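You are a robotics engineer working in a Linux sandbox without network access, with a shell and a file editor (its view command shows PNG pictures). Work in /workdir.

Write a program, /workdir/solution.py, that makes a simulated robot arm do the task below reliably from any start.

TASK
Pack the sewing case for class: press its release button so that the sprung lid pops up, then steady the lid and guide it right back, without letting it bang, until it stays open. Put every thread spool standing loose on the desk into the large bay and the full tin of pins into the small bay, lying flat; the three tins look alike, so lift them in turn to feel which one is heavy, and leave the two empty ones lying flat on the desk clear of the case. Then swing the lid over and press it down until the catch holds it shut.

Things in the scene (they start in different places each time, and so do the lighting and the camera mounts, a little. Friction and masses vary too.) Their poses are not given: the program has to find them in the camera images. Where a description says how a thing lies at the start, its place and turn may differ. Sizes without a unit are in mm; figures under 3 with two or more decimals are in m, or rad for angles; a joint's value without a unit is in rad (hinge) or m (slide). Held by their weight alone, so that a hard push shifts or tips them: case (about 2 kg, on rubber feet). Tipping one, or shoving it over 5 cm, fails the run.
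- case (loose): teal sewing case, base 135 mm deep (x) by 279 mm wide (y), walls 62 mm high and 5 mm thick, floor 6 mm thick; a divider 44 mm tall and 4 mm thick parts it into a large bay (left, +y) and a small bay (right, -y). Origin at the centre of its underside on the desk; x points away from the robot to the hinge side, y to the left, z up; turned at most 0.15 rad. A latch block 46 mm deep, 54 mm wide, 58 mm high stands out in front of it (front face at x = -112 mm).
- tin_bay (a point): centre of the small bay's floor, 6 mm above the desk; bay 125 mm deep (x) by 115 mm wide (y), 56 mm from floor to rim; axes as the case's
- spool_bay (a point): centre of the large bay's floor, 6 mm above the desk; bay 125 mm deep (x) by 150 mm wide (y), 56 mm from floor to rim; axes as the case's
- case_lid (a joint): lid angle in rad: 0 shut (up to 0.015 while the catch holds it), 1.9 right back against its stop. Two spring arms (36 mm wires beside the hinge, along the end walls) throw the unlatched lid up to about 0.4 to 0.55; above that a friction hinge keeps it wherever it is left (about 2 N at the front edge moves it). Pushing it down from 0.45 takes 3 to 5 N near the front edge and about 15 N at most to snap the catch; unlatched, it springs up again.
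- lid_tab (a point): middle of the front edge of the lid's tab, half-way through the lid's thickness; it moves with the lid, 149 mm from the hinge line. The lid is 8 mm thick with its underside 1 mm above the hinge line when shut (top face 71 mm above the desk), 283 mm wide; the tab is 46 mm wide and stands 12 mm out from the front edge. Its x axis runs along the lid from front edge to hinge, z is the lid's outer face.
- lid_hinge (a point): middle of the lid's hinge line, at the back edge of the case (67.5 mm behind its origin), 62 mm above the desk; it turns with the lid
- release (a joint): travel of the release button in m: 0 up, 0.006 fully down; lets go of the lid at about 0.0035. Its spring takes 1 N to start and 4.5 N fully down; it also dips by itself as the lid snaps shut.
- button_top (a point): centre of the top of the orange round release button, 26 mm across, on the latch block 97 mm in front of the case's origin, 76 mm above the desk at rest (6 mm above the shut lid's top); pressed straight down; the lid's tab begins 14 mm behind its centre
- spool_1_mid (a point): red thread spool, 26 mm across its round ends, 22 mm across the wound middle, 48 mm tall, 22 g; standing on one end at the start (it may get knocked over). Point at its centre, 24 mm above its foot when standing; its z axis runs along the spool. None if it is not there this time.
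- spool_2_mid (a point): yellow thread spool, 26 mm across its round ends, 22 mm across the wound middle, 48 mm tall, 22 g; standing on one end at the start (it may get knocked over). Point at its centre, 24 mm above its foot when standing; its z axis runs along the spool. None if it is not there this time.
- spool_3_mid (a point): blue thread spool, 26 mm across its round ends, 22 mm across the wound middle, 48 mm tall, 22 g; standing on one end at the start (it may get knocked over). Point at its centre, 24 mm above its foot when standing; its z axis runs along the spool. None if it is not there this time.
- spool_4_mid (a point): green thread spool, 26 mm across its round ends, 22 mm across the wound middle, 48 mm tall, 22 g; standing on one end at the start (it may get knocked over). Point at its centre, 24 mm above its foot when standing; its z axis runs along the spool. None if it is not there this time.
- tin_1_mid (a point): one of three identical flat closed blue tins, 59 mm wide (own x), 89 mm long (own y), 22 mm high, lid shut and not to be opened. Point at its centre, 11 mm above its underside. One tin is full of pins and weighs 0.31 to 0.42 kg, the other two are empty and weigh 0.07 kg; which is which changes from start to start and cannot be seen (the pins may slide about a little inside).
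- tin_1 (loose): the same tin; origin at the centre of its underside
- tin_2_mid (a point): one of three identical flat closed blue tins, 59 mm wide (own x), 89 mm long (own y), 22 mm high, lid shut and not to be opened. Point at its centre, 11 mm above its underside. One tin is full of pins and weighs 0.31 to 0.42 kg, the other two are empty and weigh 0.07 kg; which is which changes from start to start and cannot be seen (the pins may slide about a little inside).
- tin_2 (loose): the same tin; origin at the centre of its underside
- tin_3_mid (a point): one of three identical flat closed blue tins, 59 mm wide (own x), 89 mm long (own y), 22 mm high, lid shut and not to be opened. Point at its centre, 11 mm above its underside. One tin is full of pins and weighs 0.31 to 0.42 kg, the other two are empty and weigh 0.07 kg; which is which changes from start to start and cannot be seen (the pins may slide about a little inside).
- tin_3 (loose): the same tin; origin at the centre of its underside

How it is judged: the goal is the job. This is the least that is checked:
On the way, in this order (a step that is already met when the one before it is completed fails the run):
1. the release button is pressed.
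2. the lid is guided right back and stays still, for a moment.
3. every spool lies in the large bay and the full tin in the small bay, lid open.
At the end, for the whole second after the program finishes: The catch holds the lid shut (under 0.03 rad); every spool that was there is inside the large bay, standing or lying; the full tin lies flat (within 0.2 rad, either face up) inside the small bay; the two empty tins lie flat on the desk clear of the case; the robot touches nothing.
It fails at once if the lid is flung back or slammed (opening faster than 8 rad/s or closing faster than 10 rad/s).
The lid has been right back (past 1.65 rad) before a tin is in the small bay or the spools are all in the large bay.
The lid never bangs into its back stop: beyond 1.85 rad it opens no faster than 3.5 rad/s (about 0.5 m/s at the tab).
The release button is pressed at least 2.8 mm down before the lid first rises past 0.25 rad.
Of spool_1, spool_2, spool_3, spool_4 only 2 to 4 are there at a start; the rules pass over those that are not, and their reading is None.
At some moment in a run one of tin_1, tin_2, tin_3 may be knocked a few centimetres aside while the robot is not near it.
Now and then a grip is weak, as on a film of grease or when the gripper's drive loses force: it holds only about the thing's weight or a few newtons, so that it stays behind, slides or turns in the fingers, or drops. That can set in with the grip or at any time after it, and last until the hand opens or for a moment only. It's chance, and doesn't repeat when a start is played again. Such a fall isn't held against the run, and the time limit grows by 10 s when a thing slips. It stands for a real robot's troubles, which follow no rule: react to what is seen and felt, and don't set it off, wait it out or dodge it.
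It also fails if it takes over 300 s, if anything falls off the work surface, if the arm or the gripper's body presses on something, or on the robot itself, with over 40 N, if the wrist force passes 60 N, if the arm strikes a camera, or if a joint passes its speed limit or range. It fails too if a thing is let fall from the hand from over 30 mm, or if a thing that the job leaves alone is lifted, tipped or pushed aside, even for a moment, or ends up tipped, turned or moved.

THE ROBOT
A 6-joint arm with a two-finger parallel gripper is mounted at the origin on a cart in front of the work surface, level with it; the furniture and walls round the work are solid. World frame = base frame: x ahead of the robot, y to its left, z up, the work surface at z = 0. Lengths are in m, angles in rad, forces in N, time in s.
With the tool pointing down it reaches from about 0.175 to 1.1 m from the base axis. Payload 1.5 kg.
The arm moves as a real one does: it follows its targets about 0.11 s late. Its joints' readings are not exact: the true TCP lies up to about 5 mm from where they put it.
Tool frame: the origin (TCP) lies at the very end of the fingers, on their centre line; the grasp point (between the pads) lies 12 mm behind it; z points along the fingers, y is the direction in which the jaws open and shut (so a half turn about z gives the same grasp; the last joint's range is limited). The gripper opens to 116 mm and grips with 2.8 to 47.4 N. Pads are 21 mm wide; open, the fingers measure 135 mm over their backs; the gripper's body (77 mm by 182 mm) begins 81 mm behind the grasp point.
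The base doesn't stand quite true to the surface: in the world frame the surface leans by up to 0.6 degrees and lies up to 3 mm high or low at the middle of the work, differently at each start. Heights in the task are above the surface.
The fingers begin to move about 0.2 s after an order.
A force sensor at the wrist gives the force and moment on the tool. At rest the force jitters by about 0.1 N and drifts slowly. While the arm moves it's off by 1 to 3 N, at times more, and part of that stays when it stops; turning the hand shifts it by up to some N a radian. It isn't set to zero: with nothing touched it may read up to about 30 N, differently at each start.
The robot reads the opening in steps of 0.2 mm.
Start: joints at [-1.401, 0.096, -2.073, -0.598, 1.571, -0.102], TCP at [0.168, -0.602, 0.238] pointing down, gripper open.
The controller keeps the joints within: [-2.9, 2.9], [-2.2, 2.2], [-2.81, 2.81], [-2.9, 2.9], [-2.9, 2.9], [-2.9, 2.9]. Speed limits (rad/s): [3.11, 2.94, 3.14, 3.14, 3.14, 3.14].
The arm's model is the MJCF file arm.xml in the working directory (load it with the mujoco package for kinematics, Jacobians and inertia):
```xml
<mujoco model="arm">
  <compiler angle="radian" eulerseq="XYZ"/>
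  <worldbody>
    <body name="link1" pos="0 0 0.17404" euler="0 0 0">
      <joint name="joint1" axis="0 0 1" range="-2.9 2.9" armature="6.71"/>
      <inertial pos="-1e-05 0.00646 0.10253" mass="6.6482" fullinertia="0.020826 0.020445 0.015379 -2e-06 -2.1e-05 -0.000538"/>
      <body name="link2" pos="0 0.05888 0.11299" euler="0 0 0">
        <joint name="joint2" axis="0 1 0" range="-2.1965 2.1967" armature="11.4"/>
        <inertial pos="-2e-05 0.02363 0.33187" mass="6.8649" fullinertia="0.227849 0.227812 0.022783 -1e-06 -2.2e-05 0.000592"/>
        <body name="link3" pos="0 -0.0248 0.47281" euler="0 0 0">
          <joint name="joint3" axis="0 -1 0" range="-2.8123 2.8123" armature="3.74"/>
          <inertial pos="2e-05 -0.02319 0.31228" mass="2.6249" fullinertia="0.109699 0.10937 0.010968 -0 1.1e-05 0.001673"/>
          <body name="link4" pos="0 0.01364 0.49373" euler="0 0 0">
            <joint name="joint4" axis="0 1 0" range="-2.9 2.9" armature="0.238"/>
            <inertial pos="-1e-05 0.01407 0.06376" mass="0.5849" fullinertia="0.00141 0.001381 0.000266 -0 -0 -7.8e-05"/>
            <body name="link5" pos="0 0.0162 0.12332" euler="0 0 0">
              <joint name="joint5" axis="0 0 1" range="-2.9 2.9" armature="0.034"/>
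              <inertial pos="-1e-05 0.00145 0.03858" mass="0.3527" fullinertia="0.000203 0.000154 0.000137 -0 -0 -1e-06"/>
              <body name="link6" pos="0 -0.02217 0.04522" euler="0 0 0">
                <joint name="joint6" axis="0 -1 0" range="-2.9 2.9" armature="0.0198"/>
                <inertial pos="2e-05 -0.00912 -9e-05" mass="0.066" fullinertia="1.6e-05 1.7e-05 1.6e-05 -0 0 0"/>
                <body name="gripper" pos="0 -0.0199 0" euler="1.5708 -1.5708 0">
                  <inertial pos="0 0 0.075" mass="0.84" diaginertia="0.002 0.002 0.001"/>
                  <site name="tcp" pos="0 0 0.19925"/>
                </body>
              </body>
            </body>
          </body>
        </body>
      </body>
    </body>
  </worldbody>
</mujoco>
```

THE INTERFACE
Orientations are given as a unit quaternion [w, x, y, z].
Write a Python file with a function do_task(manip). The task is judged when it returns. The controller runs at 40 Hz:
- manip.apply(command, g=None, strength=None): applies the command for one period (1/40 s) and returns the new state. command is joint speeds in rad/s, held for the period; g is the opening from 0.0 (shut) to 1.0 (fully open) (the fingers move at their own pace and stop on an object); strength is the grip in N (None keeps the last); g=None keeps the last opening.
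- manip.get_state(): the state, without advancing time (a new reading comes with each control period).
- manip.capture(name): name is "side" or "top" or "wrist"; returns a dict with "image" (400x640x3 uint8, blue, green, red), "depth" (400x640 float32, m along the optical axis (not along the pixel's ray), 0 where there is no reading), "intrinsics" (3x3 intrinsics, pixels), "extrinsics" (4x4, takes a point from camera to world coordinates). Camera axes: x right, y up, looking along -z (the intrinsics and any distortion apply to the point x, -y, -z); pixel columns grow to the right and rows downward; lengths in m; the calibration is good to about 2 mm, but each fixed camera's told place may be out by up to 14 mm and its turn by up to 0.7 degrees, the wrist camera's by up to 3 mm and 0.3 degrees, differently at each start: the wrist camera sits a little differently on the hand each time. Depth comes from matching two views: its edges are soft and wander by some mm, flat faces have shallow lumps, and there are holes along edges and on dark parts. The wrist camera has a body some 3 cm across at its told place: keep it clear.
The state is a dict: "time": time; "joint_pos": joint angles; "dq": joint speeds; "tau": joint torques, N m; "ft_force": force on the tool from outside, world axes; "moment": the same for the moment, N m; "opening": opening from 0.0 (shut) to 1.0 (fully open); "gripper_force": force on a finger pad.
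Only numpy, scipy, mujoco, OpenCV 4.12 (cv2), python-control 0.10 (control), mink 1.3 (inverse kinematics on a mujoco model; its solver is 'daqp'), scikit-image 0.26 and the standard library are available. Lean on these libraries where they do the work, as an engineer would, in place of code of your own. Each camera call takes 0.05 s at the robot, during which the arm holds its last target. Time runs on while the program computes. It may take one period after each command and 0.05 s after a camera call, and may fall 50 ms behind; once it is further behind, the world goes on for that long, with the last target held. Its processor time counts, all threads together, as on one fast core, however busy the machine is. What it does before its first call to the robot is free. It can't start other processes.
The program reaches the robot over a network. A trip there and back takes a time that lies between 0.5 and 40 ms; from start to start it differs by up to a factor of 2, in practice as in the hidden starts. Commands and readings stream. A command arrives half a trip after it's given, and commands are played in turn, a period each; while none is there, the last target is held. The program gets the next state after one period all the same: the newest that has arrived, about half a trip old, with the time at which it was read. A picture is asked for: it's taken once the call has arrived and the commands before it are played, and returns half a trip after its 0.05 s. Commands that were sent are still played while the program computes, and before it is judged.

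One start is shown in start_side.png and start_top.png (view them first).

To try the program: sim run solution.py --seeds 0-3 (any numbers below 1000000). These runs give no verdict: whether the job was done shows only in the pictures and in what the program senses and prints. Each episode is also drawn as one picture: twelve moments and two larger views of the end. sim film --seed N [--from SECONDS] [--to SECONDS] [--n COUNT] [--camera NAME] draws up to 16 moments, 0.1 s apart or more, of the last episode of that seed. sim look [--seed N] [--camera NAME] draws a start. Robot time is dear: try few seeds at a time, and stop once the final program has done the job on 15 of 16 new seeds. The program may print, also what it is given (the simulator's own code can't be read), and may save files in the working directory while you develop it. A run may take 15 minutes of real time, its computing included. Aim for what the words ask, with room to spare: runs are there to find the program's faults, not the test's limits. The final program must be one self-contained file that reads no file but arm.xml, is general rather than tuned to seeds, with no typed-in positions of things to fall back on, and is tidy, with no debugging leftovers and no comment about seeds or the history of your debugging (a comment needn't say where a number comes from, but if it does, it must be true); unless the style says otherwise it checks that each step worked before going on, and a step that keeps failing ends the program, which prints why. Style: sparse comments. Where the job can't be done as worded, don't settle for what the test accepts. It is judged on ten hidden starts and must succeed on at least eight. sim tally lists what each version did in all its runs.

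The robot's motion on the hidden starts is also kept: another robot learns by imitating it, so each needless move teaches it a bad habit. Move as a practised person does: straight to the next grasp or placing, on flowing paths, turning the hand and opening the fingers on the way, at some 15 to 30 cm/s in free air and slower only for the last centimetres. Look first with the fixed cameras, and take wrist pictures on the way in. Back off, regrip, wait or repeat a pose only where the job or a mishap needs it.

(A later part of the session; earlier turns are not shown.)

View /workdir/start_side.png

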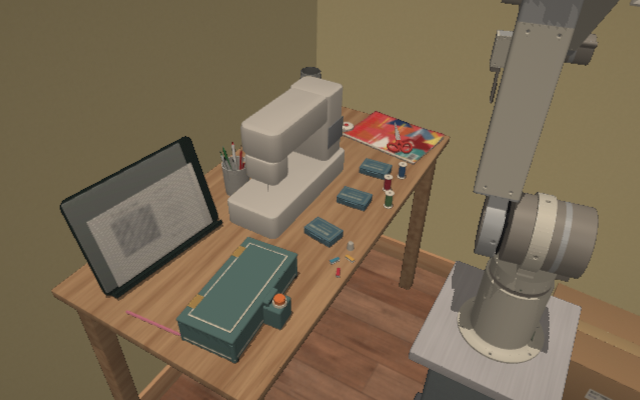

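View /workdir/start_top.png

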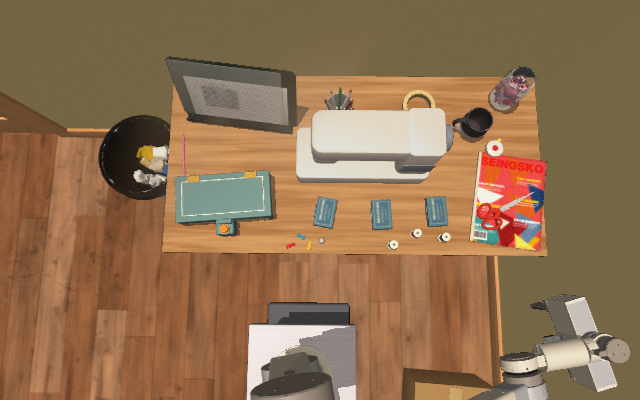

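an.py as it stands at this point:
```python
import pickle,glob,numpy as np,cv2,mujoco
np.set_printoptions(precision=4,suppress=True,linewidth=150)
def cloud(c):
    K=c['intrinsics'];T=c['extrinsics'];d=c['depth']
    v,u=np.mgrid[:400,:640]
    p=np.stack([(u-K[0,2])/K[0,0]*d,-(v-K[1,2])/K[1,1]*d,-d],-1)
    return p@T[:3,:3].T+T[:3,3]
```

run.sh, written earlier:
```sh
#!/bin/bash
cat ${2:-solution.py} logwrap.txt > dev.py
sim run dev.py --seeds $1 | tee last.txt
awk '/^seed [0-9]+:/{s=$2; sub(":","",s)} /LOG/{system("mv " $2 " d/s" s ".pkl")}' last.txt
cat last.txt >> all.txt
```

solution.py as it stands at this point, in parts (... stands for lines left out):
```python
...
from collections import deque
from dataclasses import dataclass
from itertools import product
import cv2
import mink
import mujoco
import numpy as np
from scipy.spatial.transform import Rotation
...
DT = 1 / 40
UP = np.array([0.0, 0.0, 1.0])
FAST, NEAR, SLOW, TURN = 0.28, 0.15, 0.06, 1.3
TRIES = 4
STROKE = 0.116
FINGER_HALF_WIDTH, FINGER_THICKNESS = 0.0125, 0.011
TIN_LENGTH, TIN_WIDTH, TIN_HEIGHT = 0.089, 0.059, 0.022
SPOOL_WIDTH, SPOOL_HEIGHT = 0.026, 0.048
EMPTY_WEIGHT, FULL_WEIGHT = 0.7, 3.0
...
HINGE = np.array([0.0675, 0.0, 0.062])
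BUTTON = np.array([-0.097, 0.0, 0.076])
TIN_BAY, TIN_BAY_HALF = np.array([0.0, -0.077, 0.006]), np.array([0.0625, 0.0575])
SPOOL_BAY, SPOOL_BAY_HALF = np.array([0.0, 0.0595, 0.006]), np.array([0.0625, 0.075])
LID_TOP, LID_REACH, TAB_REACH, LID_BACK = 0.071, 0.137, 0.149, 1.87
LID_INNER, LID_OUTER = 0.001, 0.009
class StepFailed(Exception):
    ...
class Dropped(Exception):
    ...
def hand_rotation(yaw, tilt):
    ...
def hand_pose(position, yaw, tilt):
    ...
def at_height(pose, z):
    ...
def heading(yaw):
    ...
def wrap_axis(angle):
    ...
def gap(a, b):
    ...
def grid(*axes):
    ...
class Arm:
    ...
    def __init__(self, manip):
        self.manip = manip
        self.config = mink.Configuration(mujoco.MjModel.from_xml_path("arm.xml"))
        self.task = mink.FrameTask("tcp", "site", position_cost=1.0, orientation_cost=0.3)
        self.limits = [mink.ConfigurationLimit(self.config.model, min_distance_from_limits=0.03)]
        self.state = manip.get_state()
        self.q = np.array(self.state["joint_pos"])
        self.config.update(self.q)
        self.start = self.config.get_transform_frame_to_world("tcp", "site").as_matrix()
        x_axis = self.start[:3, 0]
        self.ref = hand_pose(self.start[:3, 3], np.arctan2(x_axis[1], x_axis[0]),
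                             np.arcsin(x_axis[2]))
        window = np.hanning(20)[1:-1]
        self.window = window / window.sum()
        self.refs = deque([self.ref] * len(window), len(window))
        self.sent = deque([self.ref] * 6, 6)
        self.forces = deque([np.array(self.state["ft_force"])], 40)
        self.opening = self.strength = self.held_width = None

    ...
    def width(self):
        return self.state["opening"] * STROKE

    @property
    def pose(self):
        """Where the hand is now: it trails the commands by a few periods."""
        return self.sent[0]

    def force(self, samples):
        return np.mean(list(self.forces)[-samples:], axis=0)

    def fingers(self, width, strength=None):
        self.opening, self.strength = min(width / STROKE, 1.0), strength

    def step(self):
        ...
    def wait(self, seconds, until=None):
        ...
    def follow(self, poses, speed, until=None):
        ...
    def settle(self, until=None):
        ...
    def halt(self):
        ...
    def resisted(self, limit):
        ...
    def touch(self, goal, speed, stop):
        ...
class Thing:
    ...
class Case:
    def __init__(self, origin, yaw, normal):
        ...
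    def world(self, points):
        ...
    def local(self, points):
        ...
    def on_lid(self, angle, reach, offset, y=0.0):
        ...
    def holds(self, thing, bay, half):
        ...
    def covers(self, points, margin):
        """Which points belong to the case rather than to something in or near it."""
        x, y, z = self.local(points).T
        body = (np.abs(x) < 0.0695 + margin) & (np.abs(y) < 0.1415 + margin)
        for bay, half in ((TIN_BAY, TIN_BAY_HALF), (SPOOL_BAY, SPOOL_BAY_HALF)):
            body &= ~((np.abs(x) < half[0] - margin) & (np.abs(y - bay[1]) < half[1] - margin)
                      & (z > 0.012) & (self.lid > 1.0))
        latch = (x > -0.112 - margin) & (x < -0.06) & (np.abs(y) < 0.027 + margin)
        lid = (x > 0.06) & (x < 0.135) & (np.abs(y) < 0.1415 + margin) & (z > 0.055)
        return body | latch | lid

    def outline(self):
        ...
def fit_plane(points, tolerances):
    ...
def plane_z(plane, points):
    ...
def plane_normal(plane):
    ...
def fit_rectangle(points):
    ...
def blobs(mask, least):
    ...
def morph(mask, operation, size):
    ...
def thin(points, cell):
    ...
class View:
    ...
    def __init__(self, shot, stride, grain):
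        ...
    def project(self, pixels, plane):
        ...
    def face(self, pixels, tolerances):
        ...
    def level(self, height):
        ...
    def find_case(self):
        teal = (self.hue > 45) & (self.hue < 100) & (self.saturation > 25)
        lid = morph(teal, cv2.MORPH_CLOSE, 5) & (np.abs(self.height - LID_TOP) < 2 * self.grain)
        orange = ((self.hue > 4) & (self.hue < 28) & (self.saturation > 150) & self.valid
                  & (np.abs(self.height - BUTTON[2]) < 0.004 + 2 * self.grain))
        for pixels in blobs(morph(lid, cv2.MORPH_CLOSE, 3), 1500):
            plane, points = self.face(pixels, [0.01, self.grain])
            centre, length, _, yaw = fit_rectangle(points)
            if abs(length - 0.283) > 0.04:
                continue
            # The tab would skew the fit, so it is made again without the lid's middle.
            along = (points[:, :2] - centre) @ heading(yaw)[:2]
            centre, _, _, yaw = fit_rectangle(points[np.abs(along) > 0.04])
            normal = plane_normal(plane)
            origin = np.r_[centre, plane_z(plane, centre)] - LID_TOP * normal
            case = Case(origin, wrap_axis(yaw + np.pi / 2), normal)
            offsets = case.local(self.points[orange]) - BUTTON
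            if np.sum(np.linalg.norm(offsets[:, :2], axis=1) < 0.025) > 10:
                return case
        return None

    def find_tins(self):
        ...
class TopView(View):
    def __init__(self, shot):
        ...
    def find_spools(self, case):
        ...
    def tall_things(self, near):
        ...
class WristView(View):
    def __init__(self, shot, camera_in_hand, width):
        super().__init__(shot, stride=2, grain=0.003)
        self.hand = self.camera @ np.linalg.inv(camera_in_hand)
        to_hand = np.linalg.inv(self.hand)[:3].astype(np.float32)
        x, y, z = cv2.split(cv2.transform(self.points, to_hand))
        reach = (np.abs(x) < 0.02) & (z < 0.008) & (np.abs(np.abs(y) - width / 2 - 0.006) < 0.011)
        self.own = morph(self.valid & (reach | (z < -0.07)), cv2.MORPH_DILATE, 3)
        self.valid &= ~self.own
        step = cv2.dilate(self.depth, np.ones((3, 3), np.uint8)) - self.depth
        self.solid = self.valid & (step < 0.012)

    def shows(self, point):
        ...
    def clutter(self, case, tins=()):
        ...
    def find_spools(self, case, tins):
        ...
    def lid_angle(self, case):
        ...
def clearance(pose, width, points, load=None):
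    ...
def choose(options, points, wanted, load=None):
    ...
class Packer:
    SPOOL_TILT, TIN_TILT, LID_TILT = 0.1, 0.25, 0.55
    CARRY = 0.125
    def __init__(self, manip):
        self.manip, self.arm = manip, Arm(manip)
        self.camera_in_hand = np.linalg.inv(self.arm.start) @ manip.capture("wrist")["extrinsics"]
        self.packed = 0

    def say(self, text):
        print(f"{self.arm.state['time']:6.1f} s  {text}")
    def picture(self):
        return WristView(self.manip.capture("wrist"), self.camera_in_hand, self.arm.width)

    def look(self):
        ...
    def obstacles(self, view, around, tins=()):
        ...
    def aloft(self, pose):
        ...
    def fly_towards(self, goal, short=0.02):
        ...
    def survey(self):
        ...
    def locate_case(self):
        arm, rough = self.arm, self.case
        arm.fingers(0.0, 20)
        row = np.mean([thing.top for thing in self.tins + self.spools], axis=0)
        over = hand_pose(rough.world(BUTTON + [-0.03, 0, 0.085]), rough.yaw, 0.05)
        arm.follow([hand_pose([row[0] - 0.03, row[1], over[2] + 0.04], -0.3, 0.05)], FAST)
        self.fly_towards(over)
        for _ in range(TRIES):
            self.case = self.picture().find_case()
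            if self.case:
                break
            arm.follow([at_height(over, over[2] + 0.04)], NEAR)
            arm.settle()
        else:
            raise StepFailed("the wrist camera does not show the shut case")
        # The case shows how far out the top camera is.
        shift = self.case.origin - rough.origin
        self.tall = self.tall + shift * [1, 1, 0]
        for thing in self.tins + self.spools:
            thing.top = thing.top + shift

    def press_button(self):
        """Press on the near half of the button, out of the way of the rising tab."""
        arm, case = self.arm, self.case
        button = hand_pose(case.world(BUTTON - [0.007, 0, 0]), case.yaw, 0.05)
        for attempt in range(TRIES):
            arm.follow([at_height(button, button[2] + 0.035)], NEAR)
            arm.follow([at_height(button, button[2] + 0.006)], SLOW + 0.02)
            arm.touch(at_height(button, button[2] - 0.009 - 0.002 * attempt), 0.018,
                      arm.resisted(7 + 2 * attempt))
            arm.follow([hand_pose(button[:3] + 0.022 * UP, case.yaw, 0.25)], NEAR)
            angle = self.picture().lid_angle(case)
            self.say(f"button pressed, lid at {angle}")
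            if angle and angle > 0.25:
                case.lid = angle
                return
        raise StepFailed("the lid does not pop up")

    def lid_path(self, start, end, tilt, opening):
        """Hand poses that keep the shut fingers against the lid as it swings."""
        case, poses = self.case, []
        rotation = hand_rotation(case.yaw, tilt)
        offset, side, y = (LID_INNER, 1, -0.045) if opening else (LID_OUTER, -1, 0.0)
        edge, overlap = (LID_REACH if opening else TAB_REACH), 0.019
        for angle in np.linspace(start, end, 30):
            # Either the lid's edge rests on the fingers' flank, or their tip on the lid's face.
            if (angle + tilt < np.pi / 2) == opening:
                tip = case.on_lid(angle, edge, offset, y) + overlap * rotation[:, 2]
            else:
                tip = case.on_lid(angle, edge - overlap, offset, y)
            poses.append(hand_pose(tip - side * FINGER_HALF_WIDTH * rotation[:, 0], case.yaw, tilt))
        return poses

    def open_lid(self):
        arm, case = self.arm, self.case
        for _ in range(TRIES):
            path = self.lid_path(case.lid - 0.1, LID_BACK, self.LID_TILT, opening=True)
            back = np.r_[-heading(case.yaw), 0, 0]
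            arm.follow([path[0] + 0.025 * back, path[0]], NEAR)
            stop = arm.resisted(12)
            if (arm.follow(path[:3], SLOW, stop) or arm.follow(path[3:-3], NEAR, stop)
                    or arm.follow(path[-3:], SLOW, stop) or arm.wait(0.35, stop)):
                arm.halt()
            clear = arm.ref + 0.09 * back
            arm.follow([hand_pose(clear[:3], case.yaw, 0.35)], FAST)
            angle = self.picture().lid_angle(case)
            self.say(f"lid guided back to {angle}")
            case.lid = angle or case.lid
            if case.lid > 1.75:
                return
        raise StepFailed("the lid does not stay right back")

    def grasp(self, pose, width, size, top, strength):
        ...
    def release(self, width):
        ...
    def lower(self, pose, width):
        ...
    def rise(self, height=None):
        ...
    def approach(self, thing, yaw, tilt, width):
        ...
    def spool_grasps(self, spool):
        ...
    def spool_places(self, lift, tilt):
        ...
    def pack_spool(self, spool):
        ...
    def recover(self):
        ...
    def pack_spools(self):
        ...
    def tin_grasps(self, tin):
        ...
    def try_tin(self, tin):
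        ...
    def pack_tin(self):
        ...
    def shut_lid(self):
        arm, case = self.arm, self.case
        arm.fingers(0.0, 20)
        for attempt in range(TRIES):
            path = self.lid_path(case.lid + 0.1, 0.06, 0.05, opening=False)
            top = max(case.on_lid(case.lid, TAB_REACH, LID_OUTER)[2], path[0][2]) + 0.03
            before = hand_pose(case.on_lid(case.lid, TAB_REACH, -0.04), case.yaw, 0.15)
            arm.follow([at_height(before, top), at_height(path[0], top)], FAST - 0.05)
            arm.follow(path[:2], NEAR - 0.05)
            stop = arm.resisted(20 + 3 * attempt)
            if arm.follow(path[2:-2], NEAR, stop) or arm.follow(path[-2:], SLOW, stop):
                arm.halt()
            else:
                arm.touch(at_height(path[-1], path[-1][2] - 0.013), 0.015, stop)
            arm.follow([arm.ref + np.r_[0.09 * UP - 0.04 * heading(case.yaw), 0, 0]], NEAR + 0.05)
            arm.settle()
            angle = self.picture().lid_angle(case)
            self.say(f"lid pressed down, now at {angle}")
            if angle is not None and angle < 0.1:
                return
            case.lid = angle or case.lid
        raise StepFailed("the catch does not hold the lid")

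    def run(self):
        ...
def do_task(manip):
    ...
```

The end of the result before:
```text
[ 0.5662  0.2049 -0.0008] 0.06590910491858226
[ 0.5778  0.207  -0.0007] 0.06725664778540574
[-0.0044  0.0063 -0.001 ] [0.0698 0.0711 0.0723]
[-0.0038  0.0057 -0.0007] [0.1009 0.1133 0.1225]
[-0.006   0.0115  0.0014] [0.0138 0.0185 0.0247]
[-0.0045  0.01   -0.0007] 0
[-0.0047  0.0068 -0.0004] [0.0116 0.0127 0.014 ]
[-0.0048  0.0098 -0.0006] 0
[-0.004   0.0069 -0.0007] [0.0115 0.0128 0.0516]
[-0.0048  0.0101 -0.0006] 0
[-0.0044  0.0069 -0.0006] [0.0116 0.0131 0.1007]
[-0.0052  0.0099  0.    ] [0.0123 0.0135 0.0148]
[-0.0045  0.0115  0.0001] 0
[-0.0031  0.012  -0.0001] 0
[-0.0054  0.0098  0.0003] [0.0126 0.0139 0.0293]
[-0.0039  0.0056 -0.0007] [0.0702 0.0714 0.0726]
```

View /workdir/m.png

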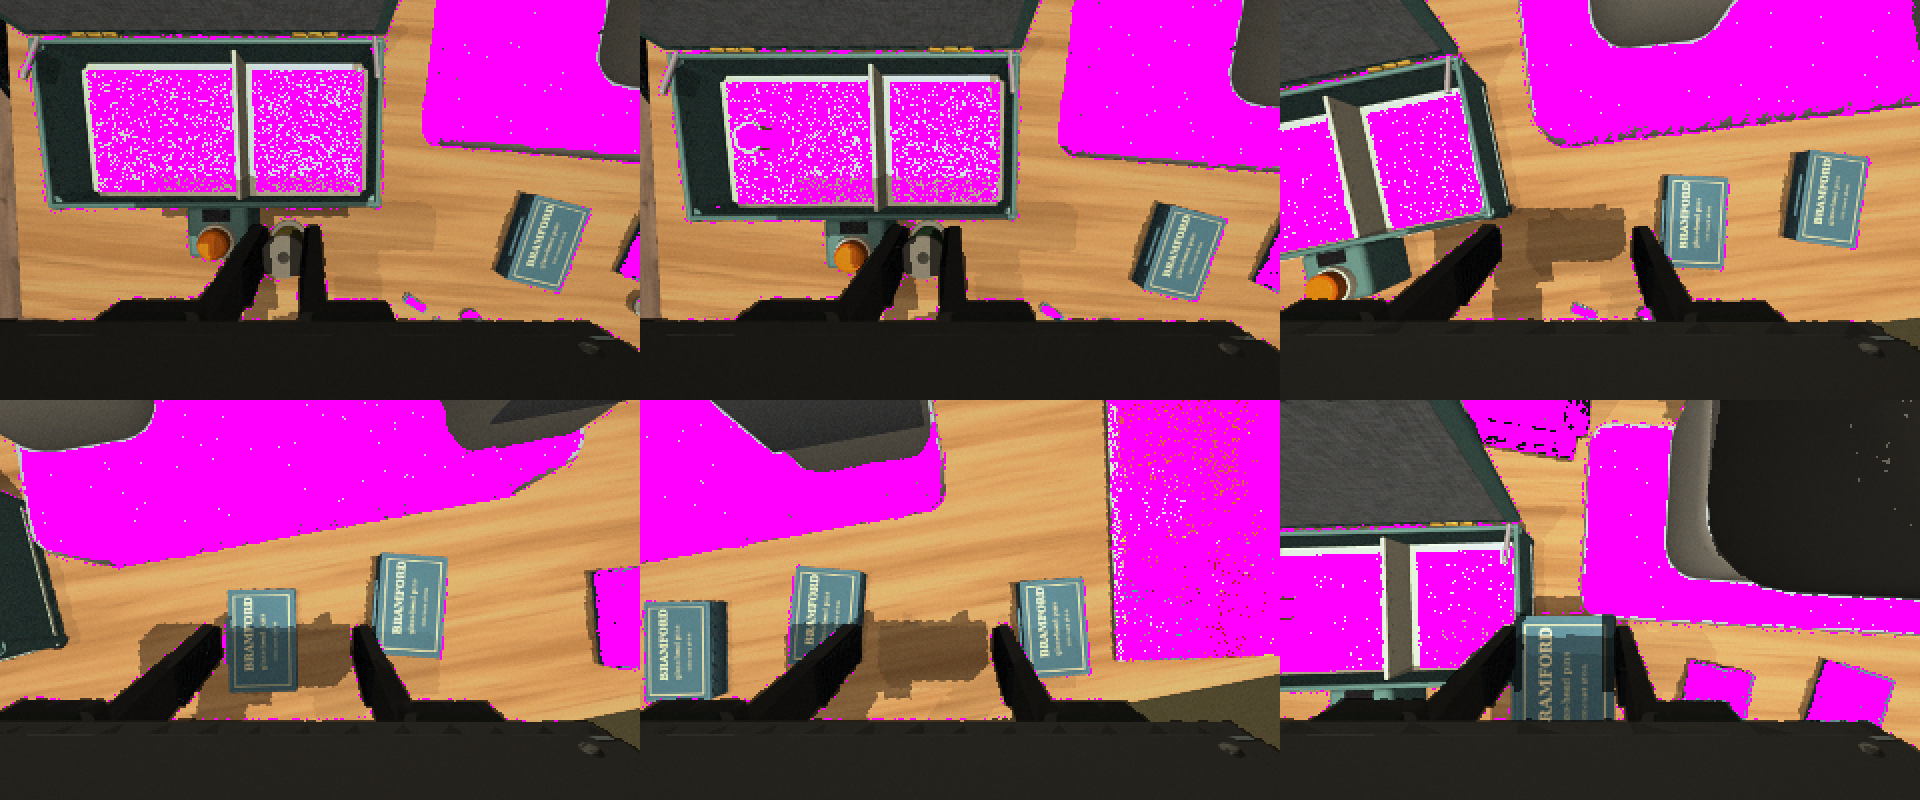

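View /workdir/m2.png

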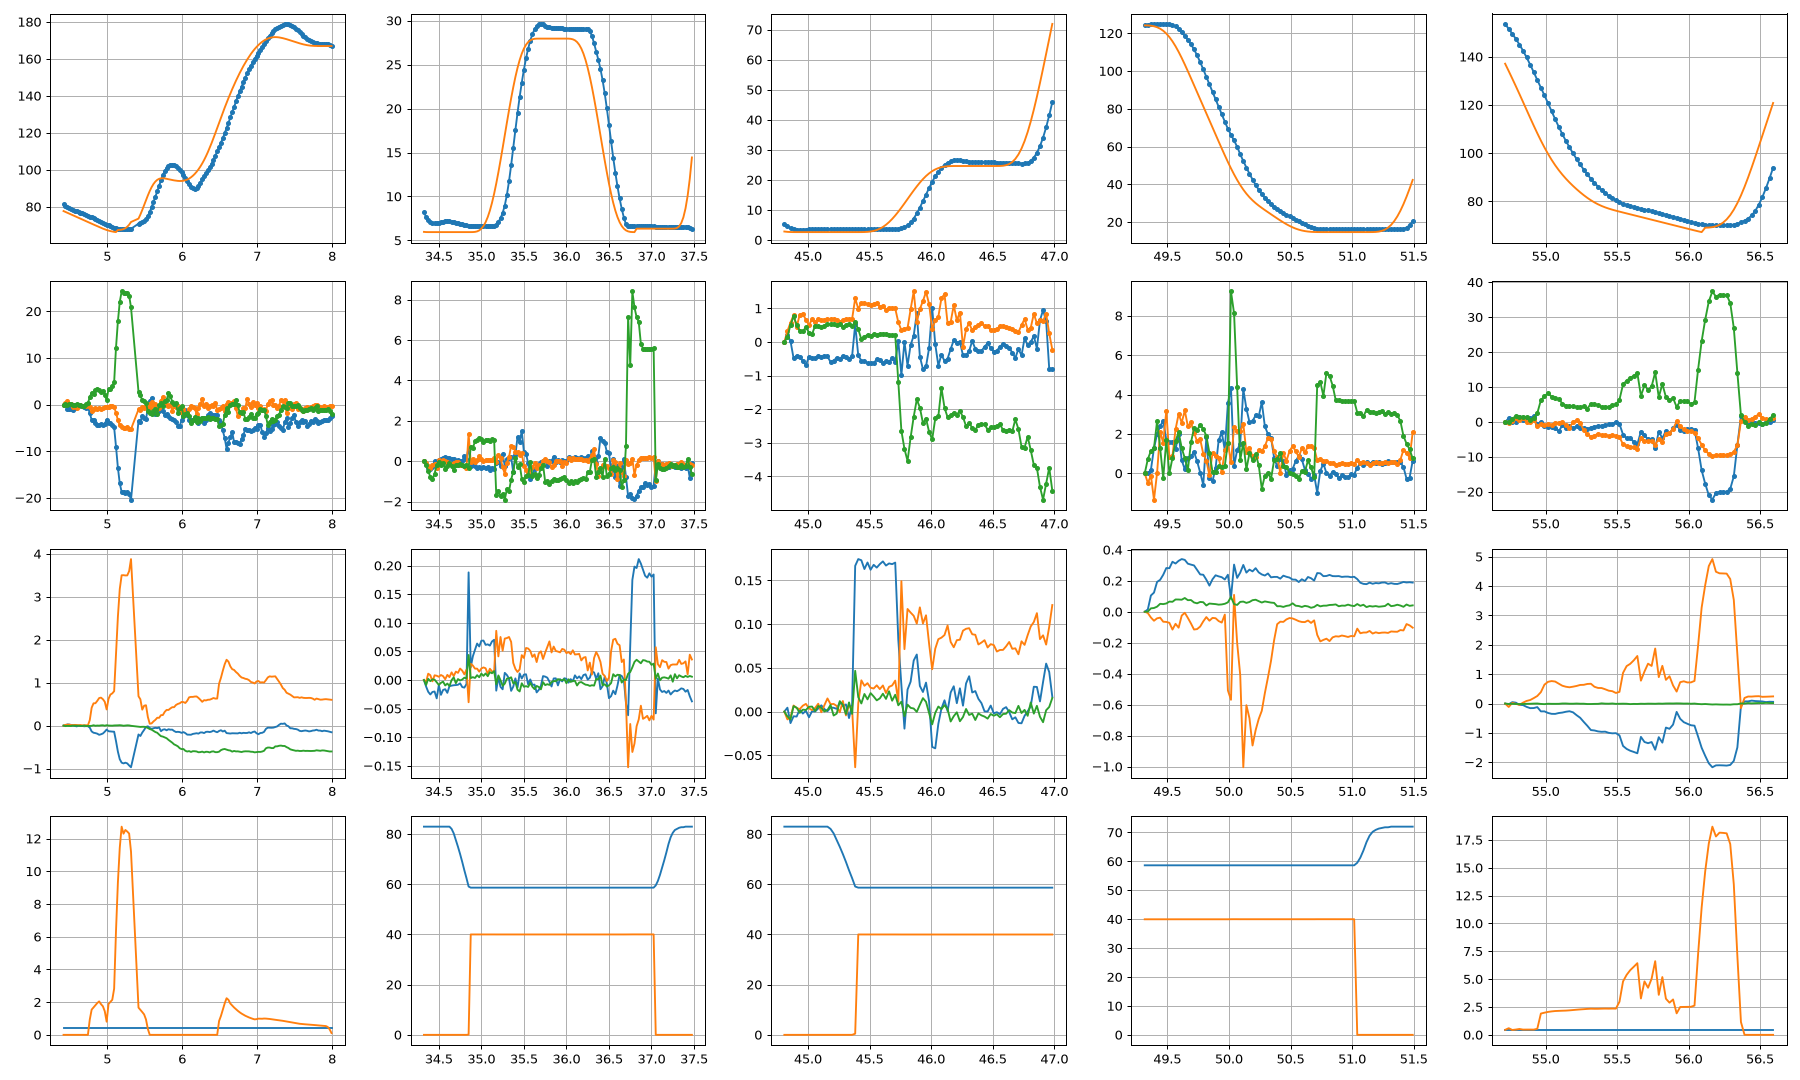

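```bash
cd /workdir; python - <<'E'
s=open('solution.py').read()
def rep(a,b):
    global s
    assert s.count(a)==1,(s.count(a),a)
    s=s.replace(a,b)
rep("& (z > 0.012) &","& (z > 0.018) &")
rep('''        step = cv2.dilate(self.depth, np.ones((3, 3), np.uint8)) - self.depth
        self.solid = self.valid & (step < 0.012)
''','''        # Depth is smeared across edges, so only pixels on smooth faces count as solid.
        kernel = np.ones((3, 3), np.uint8)
        nearest = cv2.erode(np.where(self.depth > 0, self.depth, np.inf), kernel)
        self.solid = self.valid & (cv2.dilate(self.depth, kernel) - nearest < 0.013)
''')
rep('''            centre, _, _, yaw = fit_rectangle(points[np.abs(along) > 0.04])
''','''            centre, _, width, yaw = fit_rectangle(points[np.abs(along) > 0.04])
            if abs(width - LID_REACH) > 2.5 * self.grain:
                continue
''')
rep('''[-0.03, 0, 0.085]), rough.yaw, 0.05)
        arm.follow([hand_pose([row[0] - 0.03, row[1], over[2] + 0.04], -0.3, 0.05)], FAST)''','''[-0.005, 0, 0.09]), rough.yaw, 0.27)
        arm.follow([hand_pose([row[0] - 0.01, row[1], over[2] + 0.04], -0.3, 0.1)], FAST)''')
rep('''        self.packed = 0

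''','''        self.packed = 0
        self.height_error = 0.0

''')
rep('''        return WristView(self.manip.capture("wrist"), self.camera_in_hand, self.arm.width)
''','''        shot = self.manip.capture("wrist")
        camera = np.array(shot["extrinsics"])
        camera[2, 3] -= self.height_error
        return WristView(dict(shot, extrinsics=camera), self.camera_in_hand, self.arm.width)
''')
rep('''    def force(self, samples):''','''    def height(self):
        self.sensed.update(np.array(self.state["joint_pos"]))
        return self.sensed.get_transform_frame_to_world("tcp", "site").translation()[2]

    def force(self, samples):''')
rep('''        self.task = mink''','''        self.sensed = mink.Configuration(self.config.model)
        self.task = mink''')
rep('''            arm.follow([at_height(button, button[2] + 0.035)], NEAR)
            arm.follow([at_height(button, button[2] + 0.006)], SLOW + 0.02)
            arm.touch(at_height(button, button[2] - 0.009 - 0.002 * attempt), 0.018,
                      arm.resisted(7 + 2 * attempt))
            arm.follow([hand_pose(button[:3] + 0.022 * UP, case.yaw, 0.25)], NEAR)
''','''            arm.follow([at_height(button, button[2] + 0.03)], NEAR)
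            arm.follow([at_height(button, button[2] + 0.006)], SLOW + 0.02)
            bottomed = arm.resisted(8)

            def met():
                return arm.state["gripper_force"] > 0.25 or bottomed()

            if arm.follow([at_height(button, button[2] - 0.012)], 0.015, met) or arm.settle(met):
                if not bottomed():
                    contact = arm.height()
                    self.say(f"contact {contact - button[2]:.4f}")
                    if attempt == 0:
                        self.height_error = np.clip(button[2] - contact, -0.004, 0.004)
                        case.origin[2] -= self.height_error
                    arm.ref = at_height(button, contact - 0.006 - 0.001 * attempt)
                if arm.settle(bottomed):
                    arm.halt()
            arm.follow([hand_pose(case.world(BUTTON + [-0.007, 0.01, 0.024]), case.yaw, 0.25)], NEAR)
''')
rep("case.world(BUTTON - [0.007, 0, 0]), case.yaw, 0.05)","case.world(BUTTON + [-0.005, 0, 0.0006]), case.yaw, 0.05)")
rep("(LID_INNER, 1, -0.045)","(LID_INNER, 1, 0.045)")
rep("case.lid - 0.1, LID_BACK","case.lid - 0.04, LID_BACK")
rep("arm.touch(at_height(path[-1], path[-1][2] - 0.013), 0.015, stop)","""shut = case.on_lid(0.0, TAB_REACH - 0.019, LID_OUTER)[2]
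                arm.touch(at_height(path[-1], shut - 0.0007 - 0.0015 * attempt), 0.015, stop)""")
open('solution.py','w').write(s)
E
cat > t4.py <<'E'
from an import *
import solution as s
class M:
    q=np.array([-1.401,.096,-2.073,-.598,1.571,-.102])
    def get_state(m): return dict(joint_pos=m.q,ft_force=np.zeros(3),opening=1)
    def apply(m,v,g,st): m.q=m.q+v/40; return m.get_state()
a=s.Arm(M())
def rep(n,p):
    a.follow([p],.3);a.settle();x=a.config.data.xpos;print(n,a.q.round(2),'j4 r,z',np.hypot(*x[4][:2]).round(3),x[4][2].round(3))
rep('via',[.42,-.25,.2,-.3,.1])
rep('spool',[.385,-.12,.022,0,.1]);rep('spool',[.385,-.12,.125,0,.1]);rep('tin',[.44,-.02,.008,0,.25]);rep('tin',[.42,-.02,.125,0,.25]);rep('carry',[.41,0.0,.125,0,.1])
for yaw in(-.15,.15):
  P=s.Packer.__new__(s.Packer);P.case=s.Case(np.array([.47,.18,0]),yaw,s.UP)
  rep('view',s.hand_pose(P.case.world(s.BUTTON+[0,-.03,.09]),yaw,.27))
  p=P.lid_path(.38,1.87,.55,True)[0];rep('lid',p-[.025,0,0,0,0])
E
python t4.py; ./run.sh 1-4
```

```text
via [-0.69 -0.16 -2.46 -0.82  1.61 -0.39] j4 r,z 0.297 0.425
spool [-0.49  0.31 -2.7  -1.53  1.62 -0.49] j4 r,z 0.212 0.247
spool [-0.49 -0.17 -2.69 -1.04  1.62 -0.49] j4 r,z 0.212 0.35
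tin [-0.22  0.53 -2.67 -1.87  1.63 -0.21] j4 r,z 0.217 0.201
tin [-0.23 -0.07 -2.74 -1.35  1.63 -0.23] j4 r,z 0.197 0.318
carry [-0.17 -0.14 -2.68 -1.07  1.59 -0.17] j4 r,z 0.218 0.349
view [ 0.34 -0.27 -2.74 -1.13  1.45  0.47] j4 r,z 0.189 0.359
lid [ 0.58  0.41 -2.69 -1.96  1.21  0.65] j4 r,z 0.214 0.227
view [ 0.19 -0.29 -2.76 -1.17  1.56  0.04] j4 r,z 0.177 0.354
lid [ 0.46  0.5  -2.76 -2.21  1.41  0.27] j4 r,z 0.176 0.212
seed 1: ran (54.23 s)
  peaks (forces smoothed over 0.04 s; joint_speed as a share of its limit): {'wrist_N': 18.44, 'joint_speed': 0.67}
  printed:
       0.0 s  found the case, three tins and 2 spools
       5.0 s  contact -0.0039
       5.7 s  button pressed, lid at 0.4571859962266917
       8.4 s  lid guided back to 1.845908386593433
       9.9 s  spool at [ 0.436 -0.157  0.044] lying False room 0.015 pose [ 0.437 -0.157  0.023  0.122  0.1  ]
      13.5 s    place [0.015 0.09  0.034] room 0.011 seen packed 0
      17.9 s  spool at [ 0.405 -0.251  0.044] lying False room 0.029 pose [ 0.406 -0.25   0.023  0.122  0.1  ]
      21.8 s    place [0.015 0.029 0.034] room 0.011 seen packed 1
      26.6 s  spool at [ 0.42  -0.453  0.044] lying False room 0.015 pose [ 0.421 -0.453  0.023  0.122  0.1  ]
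      31.2 s    place [-0.028  0.089  0.034] room 0.016 seen packed 2
      34.9 s  tin at [ 0.486 -0.082  0.018] -0.04 room 0.009 pose [ 0.488 -0.082  0.005 -0.043  0.25 ] 0.083
      37.9 s  tin weighs 1.02 N
      40.1 s  tin at [ 0.493 -0.258  0.018] 0.03 room 0.009 pose [ 0.495 -0.258  0.005  0.03   0.25 ] 0.083
      43.1 s  tin weighs 4.04 N
      52.9 s  lid pressed down, now at 0.00379342345605109
      52.9 s  done
    LOG d/r_2c031a.pkl
seed 2: ran (52.68 s)
  peaks (forces smoothed over 0.04 s; joint_speed as a share of its limit): {'wrist_N': 29.6, 'joint_speed': 0.5}
  printed:
       0.0 s  found the case, three tins and 2 spools
       5.2 s  contact -0.0015
       5.8 s  button pressed, lid at 0.45893727939000173
       8.5 s  lid guided back to 1.8412819469760726
       9.9 s  spool at [ 0.408 -0.173  0.043] lying False room 0.012 pose [ 0.409 -0.173  0.022 -0.14   0.1  ]
      13.9 s    place [0.015 0.089 0.034] room 0.009 seen packed 0
      17.9 s  spool at [ 0.441 -0.133  0.043] lying False room 0.015 pose [ 0.442 -0.133  0.022 -0.14   0.1  ]
      21.5 s    place [0.015 0.03  0.034] room 0.009 seen packed 1
      25.6 s  spool at [ 0.424 -0.3    0.042] lying False room 0.020 pose [ 0.425 -0.3    0.021 -0.14   0.1  ]
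      29.8 s    place [-0.028  0.09   0.034] room 0.016 seen packed 2
      33.5 s  tin at [ 0.492 -0.065  0.018] -0.19 room 0.028 pose [ 0.494 -0.066  0.005 -0.189  0.25 ] 0.083
      36.5 s  tin weighs 0.53 N
      38.7 s  tin at [ 0.484 -0.227  0.017] -0.18 room 0.008 pose [ 0.486 -0.228  0.004 -0.177  0.25 ] 0.083
      41.7 s  tin weighs 3.95 N
      51.3 s  lid pressed down, now at 0.007685693047838199
      51.3 s  done
    LOG d/r_bf634c.pkl
seed 3: ran (41.18 s)
  peaks (forces smoothed over 0.04 s; joint_speed as a share of its limit): {'wrist_N': 17.35, 'joint_speed': 0.58}
  printed:
       0.0 s  found the case, three tins and 1 spools
       5.2 s  contact -0.0049
       5.9 s  button pressed, lid at 0.45266004357762446
       8.6 s  lid guided back to 1.8479464716288765
      10.7 s  spool at [ 0.385 -0.308  0.04 ] lying False room 0.027 pose [ 0.387 -0.308  0.019  0.011  0.1  ]
      14.9 s    place [0.015 0.09  0.034] room 0.008 seen packed 0
      20.0 s  spool at [ 0.458 -0.45   0.039] lying False room 0.024 pose [ 0.459 -0.45   0.018  0.011  0.1  ]
      24.7 s    place [0.015 0.03  0.034] room 0.008 seen packed 1
      27.8 s  tin at [ 0.492 -0.024  0.016] -0.21 room 0.007 pose [ 0.47  -0.02   0.003 -0.208  0.25 ] 0.083
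      30.8 s  tin weighs 3.69 N
      39.8 s  lid pressed down, now at -0.0010011356384064876
      39.8 s  done
    LOG d/r_386fe6.pkl
seed 4: ran (57.78 s)
  peaks (forces smoothed over 0.04 s; joint_speed as a share of its limit): {'wrist_N': 16.4, 'joint_speed': 0.44}
  printed:
       0.0 s  found the case, three tins and 3 spools
       5.1 s  contact -0.0003
       5.7 s  button pressed, lid at 0.45525943356609727
       8.4 s  lid guided back to 1.8666200407472173
      10.3 s  spool at [ 0.399 -0.22   0.048] lying False room 0.038 pose [ 0.4   -0.22   0.027 -0.138  0.1  ]
      14.4 s    place [0.015 0.09  0.034] room 0.013 seen packed 0
      18.7 s  spool at [ 0.434 -0.145  0.047] lying False room 0.025 pose [ 0.435 -0.145  0.026 -0.138  0.1  ]
      22.5 s    place [0.015 0.029 0.034] room 0.013 seen packed 1
      26.8 s  spool at [ 0.409 -0.305  0.048] lying False room 0.032 pose [ 0.41  -0.305  0.027 -0.138  0.1  ]
      31.2 s    place [-0.028  0.089  0.034] room 0.017 seen packed 2
      36.3 s  spool at [ 0.395 -0.393  0.048] lying False room 0.039 pose [ 0.396 -0.393  0.027 -0.138  0.1  ]
      41.0 s    place [-0.028  0.029  0.034] room 0.016 seen packed 3
      44.3 s  tin at [ 0.487 -0.066  0.021] -0.27 room 0.035 pose [ 0.489 -0.066  0.008 -0.268  0.25 ] 0.083
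      47.4 s  tin weighs 3.84 N
      56.4 s  lid pressed down, now at 0.00241187559406493
      56.4 s  done
    LOG d/r_77830a.pkl
seed 1 drawn, picture: /workdir/pics/film_12_1.png
seed 2 drawn, picture: /workdir/pics/film_12_2.png
seed 3 drawn, picture: /workdir/pics/film_12_3.png
seed 4 drawn, picture: /workdir/pics/film_12_4.png
4 run
```

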